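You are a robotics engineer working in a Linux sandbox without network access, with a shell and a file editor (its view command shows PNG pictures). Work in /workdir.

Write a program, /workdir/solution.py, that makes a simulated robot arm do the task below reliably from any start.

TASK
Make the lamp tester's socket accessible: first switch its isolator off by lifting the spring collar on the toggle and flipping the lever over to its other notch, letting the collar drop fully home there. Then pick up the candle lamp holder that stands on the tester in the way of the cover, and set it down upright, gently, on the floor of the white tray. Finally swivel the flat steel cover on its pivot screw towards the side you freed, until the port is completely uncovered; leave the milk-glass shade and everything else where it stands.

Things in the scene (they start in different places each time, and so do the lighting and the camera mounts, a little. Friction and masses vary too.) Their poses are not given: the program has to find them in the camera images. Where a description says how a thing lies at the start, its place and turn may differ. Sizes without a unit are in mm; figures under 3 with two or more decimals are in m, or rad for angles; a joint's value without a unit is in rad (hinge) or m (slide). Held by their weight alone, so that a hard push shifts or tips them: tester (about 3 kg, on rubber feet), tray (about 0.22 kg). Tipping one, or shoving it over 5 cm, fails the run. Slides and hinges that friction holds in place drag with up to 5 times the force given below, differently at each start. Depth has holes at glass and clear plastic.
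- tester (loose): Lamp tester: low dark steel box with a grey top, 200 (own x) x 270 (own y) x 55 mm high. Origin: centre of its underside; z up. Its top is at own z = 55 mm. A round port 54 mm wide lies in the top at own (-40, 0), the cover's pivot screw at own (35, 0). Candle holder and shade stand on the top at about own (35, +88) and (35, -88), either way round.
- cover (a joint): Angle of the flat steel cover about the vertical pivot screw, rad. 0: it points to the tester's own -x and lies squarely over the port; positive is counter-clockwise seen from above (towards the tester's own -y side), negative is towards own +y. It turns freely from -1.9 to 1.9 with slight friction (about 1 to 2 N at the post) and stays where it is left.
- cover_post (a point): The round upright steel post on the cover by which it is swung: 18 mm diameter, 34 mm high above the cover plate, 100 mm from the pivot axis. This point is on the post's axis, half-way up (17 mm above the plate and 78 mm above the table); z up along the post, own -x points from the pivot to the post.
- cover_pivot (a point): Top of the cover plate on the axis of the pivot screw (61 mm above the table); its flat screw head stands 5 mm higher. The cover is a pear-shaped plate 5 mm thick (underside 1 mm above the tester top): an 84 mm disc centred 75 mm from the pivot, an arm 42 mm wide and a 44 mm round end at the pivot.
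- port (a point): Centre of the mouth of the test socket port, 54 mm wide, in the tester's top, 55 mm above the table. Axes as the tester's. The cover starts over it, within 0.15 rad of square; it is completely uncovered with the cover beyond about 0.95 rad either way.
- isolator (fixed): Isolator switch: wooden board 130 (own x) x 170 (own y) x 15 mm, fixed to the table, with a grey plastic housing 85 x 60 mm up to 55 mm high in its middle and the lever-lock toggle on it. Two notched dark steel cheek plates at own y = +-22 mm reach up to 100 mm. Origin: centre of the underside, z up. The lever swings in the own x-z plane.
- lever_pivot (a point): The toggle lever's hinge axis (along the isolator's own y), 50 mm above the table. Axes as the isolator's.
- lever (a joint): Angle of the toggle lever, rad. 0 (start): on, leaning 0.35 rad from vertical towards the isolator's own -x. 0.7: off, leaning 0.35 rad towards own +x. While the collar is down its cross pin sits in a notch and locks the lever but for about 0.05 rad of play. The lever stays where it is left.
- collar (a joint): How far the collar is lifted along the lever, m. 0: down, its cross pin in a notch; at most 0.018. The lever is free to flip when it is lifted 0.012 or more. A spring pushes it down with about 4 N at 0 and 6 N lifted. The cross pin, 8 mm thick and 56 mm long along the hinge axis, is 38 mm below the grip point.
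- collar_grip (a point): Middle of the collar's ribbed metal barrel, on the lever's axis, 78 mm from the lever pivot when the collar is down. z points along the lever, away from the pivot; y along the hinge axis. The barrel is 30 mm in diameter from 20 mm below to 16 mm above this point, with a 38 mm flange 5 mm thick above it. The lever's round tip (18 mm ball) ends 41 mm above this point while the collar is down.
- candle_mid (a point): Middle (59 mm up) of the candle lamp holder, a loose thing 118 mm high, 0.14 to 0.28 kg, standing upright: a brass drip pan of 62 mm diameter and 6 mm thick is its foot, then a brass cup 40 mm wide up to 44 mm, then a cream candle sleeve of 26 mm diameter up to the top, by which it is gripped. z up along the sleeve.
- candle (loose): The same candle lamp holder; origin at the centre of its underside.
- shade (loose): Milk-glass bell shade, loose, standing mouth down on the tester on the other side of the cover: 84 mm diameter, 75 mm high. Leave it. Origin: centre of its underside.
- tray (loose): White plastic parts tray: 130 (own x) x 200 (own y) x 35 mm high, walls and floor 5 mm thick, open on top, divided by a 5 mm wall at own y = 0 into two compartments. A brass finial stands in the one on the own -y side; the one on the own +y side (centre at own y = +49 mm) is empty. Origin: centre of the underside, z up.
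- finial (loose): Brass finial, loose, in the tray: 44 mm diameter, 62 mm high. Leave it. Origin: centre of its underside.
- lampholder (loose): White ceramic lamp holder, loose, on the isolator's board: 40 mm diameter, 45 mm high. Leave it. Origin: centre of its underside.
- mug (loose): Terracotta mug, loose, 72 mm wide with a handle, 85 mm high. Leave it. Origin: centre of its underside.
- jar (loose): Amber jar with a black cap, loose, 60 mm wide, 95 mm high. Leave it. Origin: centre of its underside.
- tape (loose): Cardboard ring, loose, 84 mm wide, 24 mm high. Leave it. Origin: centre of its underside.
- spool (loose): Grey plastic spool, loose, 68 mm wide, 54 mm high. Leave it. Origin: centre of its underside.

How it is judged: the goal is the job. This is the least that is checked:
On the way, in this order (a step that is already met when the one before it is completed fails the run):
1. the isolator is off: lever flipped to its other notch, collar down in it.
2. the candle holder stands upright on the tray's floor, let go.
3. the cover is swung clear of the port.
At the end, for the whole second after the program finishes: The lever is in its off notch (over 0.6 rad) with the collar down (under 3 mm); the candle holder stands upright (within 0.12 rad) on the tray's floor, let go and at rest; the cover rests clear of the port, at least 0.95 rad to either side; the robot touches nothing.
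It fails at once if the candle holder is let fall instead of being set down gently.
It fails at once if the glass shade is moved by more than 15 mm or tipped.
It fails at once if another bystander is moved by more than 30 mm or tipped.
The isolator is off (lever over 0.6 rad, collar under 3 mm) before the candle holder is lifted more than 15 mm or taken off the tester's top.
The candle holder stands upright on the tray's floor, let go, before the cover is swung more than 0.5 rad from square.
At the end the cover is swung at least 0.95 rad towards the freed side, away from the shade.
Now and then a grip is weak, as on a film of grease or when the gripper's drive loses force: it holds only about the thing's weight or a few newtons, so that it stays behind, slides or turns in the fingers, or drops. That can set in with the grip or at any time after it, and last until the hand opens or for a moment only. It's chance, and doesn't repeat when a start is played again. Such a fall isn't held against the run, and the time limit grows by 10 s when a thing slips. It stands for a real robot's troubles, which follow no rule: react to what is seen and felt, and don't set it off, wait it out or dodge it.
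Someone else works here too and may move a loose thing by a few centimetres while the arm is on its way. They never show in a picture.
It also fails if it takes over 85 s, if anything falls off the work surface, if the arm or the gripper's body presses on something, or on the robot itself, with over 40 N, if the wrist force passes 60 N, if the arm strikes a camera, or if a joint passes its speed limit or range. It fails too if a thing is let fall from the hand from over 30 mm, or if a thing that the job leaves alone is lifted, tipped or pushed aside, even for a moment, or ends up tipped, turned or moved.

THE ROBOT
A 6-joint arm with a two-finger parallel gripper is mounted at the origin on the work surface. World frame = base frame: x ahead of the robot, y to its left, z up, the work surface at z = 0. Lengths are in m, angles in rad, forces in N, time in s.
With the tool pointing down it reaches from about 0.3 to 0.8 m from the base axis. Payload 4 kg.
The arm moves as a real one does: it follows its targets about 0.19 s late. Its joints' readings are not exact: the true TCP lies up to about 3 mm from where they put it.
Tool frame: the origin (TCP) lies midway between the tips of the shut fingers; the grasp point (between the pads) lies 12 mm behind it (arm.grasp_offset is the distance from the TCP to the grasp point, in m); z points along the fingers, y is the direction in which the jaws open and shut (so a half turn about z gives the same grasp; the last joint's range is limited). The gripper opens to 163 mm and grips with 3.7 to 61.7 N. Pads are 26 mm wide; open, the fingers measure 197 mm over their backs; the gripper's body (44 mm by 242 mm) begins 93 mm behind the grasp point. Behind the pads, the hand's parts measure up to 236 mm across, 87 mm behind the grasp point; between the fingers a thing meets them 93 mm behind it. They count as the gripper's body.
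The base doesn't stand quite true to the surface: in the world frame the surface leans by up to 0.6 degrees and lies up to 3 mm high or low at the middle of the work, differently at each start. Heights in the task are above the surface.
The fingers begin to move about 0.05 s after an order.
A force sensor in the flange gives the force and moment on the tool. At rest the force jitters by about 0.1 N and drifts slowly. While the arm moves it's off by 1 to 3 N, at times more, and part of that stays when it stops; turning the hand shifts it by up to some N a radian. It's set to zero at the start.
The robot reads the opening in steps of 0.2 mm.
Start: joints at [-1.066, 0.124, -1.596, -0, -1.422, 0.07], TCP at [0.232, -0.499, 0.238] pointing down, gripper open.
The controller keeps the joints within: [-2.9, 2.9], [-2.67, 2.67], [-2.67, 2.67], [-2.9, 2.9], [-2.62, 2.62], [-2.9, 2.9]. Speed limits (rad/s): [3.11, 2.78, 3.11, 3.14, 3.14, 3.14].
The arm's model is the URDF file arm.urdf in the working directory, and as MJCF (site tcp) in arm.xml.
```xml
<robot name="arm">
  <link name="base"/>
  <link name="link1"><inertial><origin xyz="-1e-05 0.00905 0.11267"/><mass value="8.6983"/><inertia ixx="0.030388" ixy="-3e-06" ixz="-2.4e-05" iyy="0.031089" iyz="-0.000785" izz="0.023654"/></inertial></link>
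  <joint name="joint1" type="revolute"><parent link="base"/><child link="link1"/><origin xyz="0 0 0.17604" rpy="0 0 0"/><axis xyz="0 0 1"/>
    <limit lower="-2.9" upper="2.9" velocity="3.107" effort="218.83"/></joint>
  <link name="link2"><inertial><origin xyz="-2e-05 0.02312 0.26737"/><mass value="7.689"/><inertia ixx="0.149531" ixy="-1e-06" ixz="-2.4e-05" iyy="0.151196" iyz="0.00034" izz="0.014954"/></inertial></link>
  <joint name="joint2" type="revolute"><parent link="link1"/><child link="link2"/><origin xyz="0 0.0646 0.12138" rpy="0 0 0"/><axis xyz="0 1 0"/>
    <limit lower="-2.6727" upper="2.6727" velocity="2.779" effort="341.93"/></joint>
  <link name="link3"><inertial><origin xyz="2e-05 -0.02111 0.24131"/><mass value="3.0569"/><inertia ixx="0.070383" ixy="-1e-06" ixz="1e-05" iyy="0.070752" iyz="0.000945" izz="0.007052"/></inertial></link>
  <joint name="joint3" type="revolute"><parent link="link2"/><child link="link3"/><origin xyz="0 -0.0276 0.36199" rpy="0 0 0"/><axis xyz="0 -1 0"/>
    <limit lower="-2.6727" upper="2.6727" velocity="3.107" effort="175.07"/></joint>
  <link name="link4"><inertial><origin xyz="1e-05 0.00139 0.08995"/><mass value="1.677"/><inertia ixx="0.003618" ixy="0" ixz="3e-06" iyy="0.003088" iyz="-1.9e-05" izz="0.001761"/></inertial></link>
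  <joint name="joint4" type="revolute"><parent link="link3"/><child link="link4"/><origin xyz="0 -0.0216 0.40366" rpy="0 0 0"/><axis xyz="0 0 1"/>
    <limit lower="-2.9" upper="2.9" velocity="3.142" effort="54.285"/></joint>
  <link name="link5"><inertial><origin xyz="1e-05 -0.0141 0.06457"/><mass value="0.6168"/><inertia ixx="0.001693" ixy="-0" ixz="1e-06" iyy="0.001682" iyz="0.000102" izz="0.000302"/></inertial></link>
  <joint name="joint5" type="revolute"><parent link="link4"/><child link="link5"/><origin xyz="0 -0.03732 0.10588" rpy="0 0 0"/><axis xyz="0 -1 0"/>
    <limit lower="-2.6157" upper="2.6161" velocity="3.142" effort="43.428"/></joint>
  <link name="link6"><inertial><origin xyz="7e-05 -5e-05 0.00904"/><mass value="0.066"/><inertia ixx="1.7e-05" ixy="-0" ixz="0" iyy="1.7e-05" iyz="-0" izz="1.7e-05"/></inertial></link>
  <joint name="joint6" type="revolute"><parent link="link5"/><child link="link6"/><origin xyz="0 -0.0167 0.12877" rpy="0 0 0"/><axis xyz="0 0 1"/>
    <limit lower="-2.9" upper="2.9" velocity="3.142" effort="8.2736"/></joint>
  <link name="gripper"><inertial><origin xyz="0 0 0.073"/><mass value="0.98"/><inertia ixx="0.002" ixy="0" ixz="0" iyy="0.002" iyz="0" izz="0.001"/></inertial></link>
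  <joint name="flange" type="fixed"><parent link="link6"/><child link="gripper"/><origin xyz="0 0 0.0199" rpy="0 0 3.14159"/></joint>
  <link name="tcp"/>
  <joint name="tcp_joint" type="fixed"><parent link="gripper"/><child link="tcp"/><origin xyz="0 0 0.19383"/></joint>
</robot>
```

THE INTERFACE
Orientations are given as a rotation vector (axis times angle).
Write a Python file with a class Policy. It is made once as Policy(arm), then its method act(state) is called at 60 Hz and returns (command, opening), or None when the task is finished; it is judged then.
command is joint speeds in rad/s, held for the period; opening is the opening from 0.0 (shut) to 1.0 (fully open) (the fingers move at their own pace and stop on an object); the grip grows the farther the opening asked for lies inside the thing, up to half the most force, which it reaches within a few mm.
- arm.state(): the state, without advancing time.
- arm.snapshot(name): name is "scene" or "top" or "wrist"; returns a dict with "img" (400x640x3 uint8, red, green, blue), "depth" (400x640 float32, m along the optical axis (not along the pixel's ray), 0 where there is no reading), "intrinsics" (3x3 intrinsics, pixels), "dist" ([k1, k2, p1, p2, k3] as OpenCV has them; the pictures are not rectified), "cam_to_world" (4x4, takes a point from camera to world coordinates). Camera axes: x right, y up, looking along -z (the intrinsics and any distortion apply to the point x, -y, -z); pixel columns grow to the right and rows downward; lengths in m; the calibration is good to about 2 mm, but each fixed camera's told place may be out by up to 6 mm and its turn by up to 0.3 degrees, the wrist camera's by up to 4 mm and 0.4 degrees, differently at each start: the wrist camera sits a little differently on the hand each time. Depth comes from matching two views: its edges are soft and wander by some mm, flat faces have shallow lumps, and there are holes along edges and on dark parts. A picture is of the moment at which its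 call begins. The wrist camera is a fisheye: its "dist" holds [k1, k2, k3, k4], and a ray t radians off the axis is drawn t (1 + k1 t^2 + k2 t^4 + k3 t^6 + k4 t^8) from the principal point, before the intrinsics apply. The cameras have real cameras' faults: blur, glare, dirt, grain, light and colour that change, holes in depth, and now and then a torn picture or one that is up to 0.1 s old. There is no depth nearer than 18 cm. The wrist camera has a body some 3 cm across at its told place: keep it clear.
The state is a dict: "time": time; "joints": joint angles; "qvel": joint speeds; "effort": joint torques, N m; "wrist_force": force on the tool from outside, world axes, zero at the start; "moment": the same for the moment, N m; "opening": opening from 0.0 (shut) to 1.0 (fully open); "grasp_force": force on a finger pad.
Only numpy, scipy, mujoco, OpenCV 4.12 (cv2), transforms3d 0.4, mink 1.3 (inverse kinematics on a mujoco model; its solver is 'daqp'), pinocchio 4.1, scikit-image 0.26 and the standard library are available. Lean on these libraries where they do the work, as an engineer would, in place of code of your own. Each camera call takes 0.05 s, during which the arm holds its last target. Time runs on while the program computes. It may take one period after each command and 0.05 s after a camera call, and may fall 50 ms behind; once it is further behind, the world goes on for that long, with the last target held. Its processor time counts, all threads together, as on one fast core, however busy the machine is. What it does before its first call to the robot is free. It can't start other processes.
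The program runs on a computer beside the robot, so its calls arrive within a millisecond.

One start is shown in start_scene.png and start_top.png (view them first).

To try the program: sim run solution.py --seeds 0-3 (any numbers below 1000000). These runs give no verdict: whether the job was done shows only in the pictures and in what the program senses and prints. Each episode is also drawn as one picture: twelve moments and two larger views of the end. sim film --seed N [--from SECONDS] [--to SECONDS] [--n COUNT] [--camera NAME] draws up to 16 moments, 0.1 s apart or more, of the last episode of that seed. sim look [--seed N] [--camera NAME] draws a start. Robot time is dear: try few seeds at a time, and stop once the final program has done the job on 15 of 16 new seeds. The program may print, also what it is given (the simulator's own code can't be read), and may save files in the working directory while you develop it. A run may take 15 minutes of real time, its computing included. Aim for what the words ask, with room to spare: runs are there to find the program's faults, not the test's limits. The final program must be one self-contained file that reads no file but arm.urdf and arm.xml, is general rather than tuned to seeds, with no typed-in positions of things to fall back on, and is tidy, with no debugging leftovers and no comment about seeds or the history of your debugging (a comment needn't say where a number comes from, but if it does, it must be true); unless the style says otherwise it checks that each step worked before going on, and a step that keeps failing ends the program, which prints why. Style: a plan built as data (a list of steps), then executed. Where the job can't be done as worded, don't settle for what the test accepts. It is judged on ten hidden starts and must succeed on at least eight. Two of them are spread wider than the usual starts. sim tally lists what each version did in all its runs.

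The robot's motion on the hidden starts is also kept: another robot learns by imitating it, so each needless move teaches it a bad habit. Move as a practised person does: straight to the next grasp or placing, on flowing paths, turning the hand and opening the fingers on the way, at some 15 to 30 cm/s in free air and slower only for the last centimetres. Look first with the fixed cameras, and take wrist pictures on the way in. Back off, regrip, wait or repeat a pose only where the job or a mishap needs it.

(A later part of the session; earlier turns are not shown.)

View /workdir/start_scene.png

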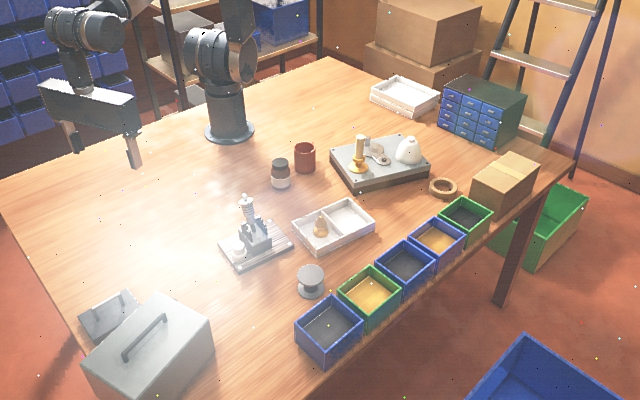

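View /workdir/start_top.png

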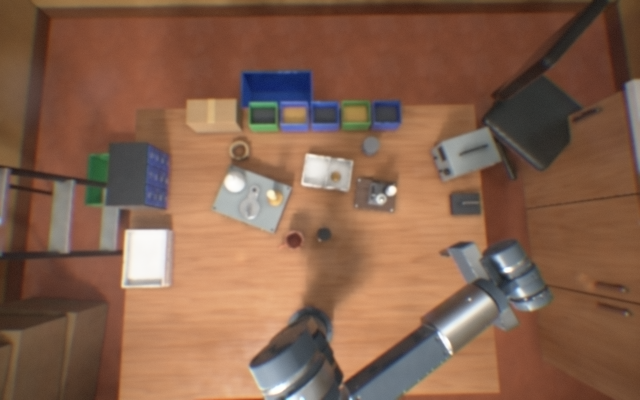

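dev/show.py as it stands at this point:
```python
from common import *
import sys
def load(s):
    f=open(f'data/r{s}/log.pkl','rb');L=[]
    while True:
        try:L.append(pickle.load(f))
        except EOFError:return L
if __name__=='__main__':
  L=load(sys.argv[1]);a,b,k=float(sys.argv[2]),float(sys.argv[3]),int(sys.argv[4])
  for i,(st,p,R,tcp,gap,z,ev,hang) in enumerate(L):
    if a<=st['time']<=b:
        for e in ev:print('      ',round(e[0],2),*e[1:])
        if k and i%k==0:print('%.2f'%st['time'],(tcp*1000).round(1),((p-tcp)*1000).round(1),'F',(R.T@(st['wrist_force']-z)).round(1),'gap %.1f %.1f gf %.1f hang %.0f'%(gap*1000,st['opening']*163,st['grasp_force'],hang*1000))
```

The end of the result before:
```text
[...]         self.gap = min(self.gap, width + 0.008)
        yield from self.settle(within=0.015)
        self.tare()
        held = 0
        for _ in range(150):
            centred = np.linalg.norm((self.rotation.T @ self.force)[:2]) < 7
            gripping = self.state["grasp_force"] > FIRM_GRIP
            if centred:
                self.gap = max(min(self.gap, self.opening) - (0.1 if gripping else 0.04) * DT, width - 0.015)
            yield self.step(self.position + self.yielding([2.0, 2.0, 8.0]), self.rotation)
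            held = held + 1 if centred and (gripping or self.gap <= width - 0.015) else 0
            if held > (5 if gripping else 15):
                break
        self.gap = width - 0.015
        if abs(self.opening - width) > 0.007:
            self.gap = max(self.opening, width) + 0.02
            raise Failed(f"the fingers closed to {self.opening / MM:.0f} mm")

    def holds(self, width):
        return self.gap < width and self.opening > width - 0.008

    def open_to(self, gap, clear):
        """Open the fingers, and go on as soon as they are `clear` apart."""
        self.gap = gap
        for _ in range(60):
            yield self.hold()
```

```bash
cd /workdir; cat > dev/t7.py <<'E'
from show import *
import glob
for r in [21,22,23,24,28,29,30,34,37,38,42,46,4,5,6,7,8,9,10,11]:
    L=load(r);k=[i for i in range(1,len(L)) if abs(L[i][4]-.056)<1e-6 and L[i-1][4]<.02][-1]
    j=max(i for i in range(1,k) if (L[i][5]!=L[i-1][5]).any())
    F=np.array([l[0]['wrist_force'][2] for l in L]);F3=np.convolve(F,np.ones(3)/3)[:len(F)]-L[k][5][2]
    print(r,'dur %.2f'%((k-j)/60),'noise %.1f'%F3[j:k-6].max(),'peak %.0f'%F3[j:k+10].max(),'contact vs expected %.1f'%((L[k][3][2]-(L[j-1][1][2]-.005))*1000),'start %.1f'%((L[j][3][2]-L[k][3][2])*1000), 'v %.0f'%((L[k-6][3][2]-L[k-2][3][2])*15000))
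im=np.full((900,1600,3),255,np.uint8)
for n,r in enumerate([28,37,46]):
    L=load(r);t=np.array([l[0]['time'] for l in L]);p=np.array([l[3] for l in L]);v=np.linalg.norm(np.gradient(p,t,axis=0),axis=1)
    for y,c in((v*800,(0,0,255)),(p[:,2]*800,(255,0,0))):cv2.polylines(im,[np.c_[t*58,300*n+290-y].astype(np.int32)],0,c,1)
    for g in 0,.15,.3:cv2.line(im,(0,int(300*n+290-g*800)),(1600,int(300*n+290-g*800)),(190,190,190))
cv2.imwrite('pics/d.png',im)
E
python dev/t7.py
```

View /workdir/pics/d.png

```text
21 dur 0.73 noise 0.5 peak 19 contact vs expected 0.5 start 12.4 v 10
22 dur 0.78 noise 0.8 peak 14 contact vs expected -0.1 start 13.1 v 10
23 dur 0.62 noise 0.9 peak 14 contact vs expected 1.6 start 10.3 v 12
24 dur 0.65 noise 1.0 peak 20 contact vs expected 1.4 start 10.5 v 11
28 dur 0.70 noise 0.6 peak 18 contact vs expected 0.7 start 12.4 v 11
29 dur 0.77 noise 0.3 peak 13 contact vs expected 0.3 start 13.1 v 10
30 dur 0.70 noise 0.1 peak 14 contact vs expected 0.9 start 11.5 v 10
34 dur 0.72 noise 0.2 peak 17 contact vs expected 0.7 start 12.0 v 10
37 dur 0.72 noise 0.3 peak 15 contact vs expected 0.7 start 12.6 v 11
38 dur 0.68 noise 0.6 peak 6 contact vs expected 1.1 start 11.7 v 11
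42 dur 0.78 noise 0.5 peak 16 contact vs expected 0.6 start 6.1 v 11
46 dur 0.68 noise 0.6 peak 19 contact vs expected 0.9 start 12.2 v 12
4 dur 0.77 noise 0.1 peak 16 contact vs expected 0.1 start 13.3 v 11
5 dur 0.70 noise 0.8 peak 19 contact vs expected 0.8 start 12.8 v 11
6 dur 0.73 noise 0.3 peak 14 contact vs expected 0.6 start 13.1 v 11
7 dur 0.80 noise 1.0 peak 6 contact vs expected -0.1 start 12.7 v 9
8 dur 0.82 noise 0.3 peak 16 contact vs expected -0.4 start 13.6 v 10
9 dur 0.77 noise 0.3 peak 18 contact vs expected 0.1 start 12.8 v 10
10 dur 0.65 noise 0.6 peak 14 contact vs expected 1.0 start 11.3 v 12
11 dur 0.88 noise 0.8 peak 16 contact vs expected -1.1 start 14.4 v 10
```

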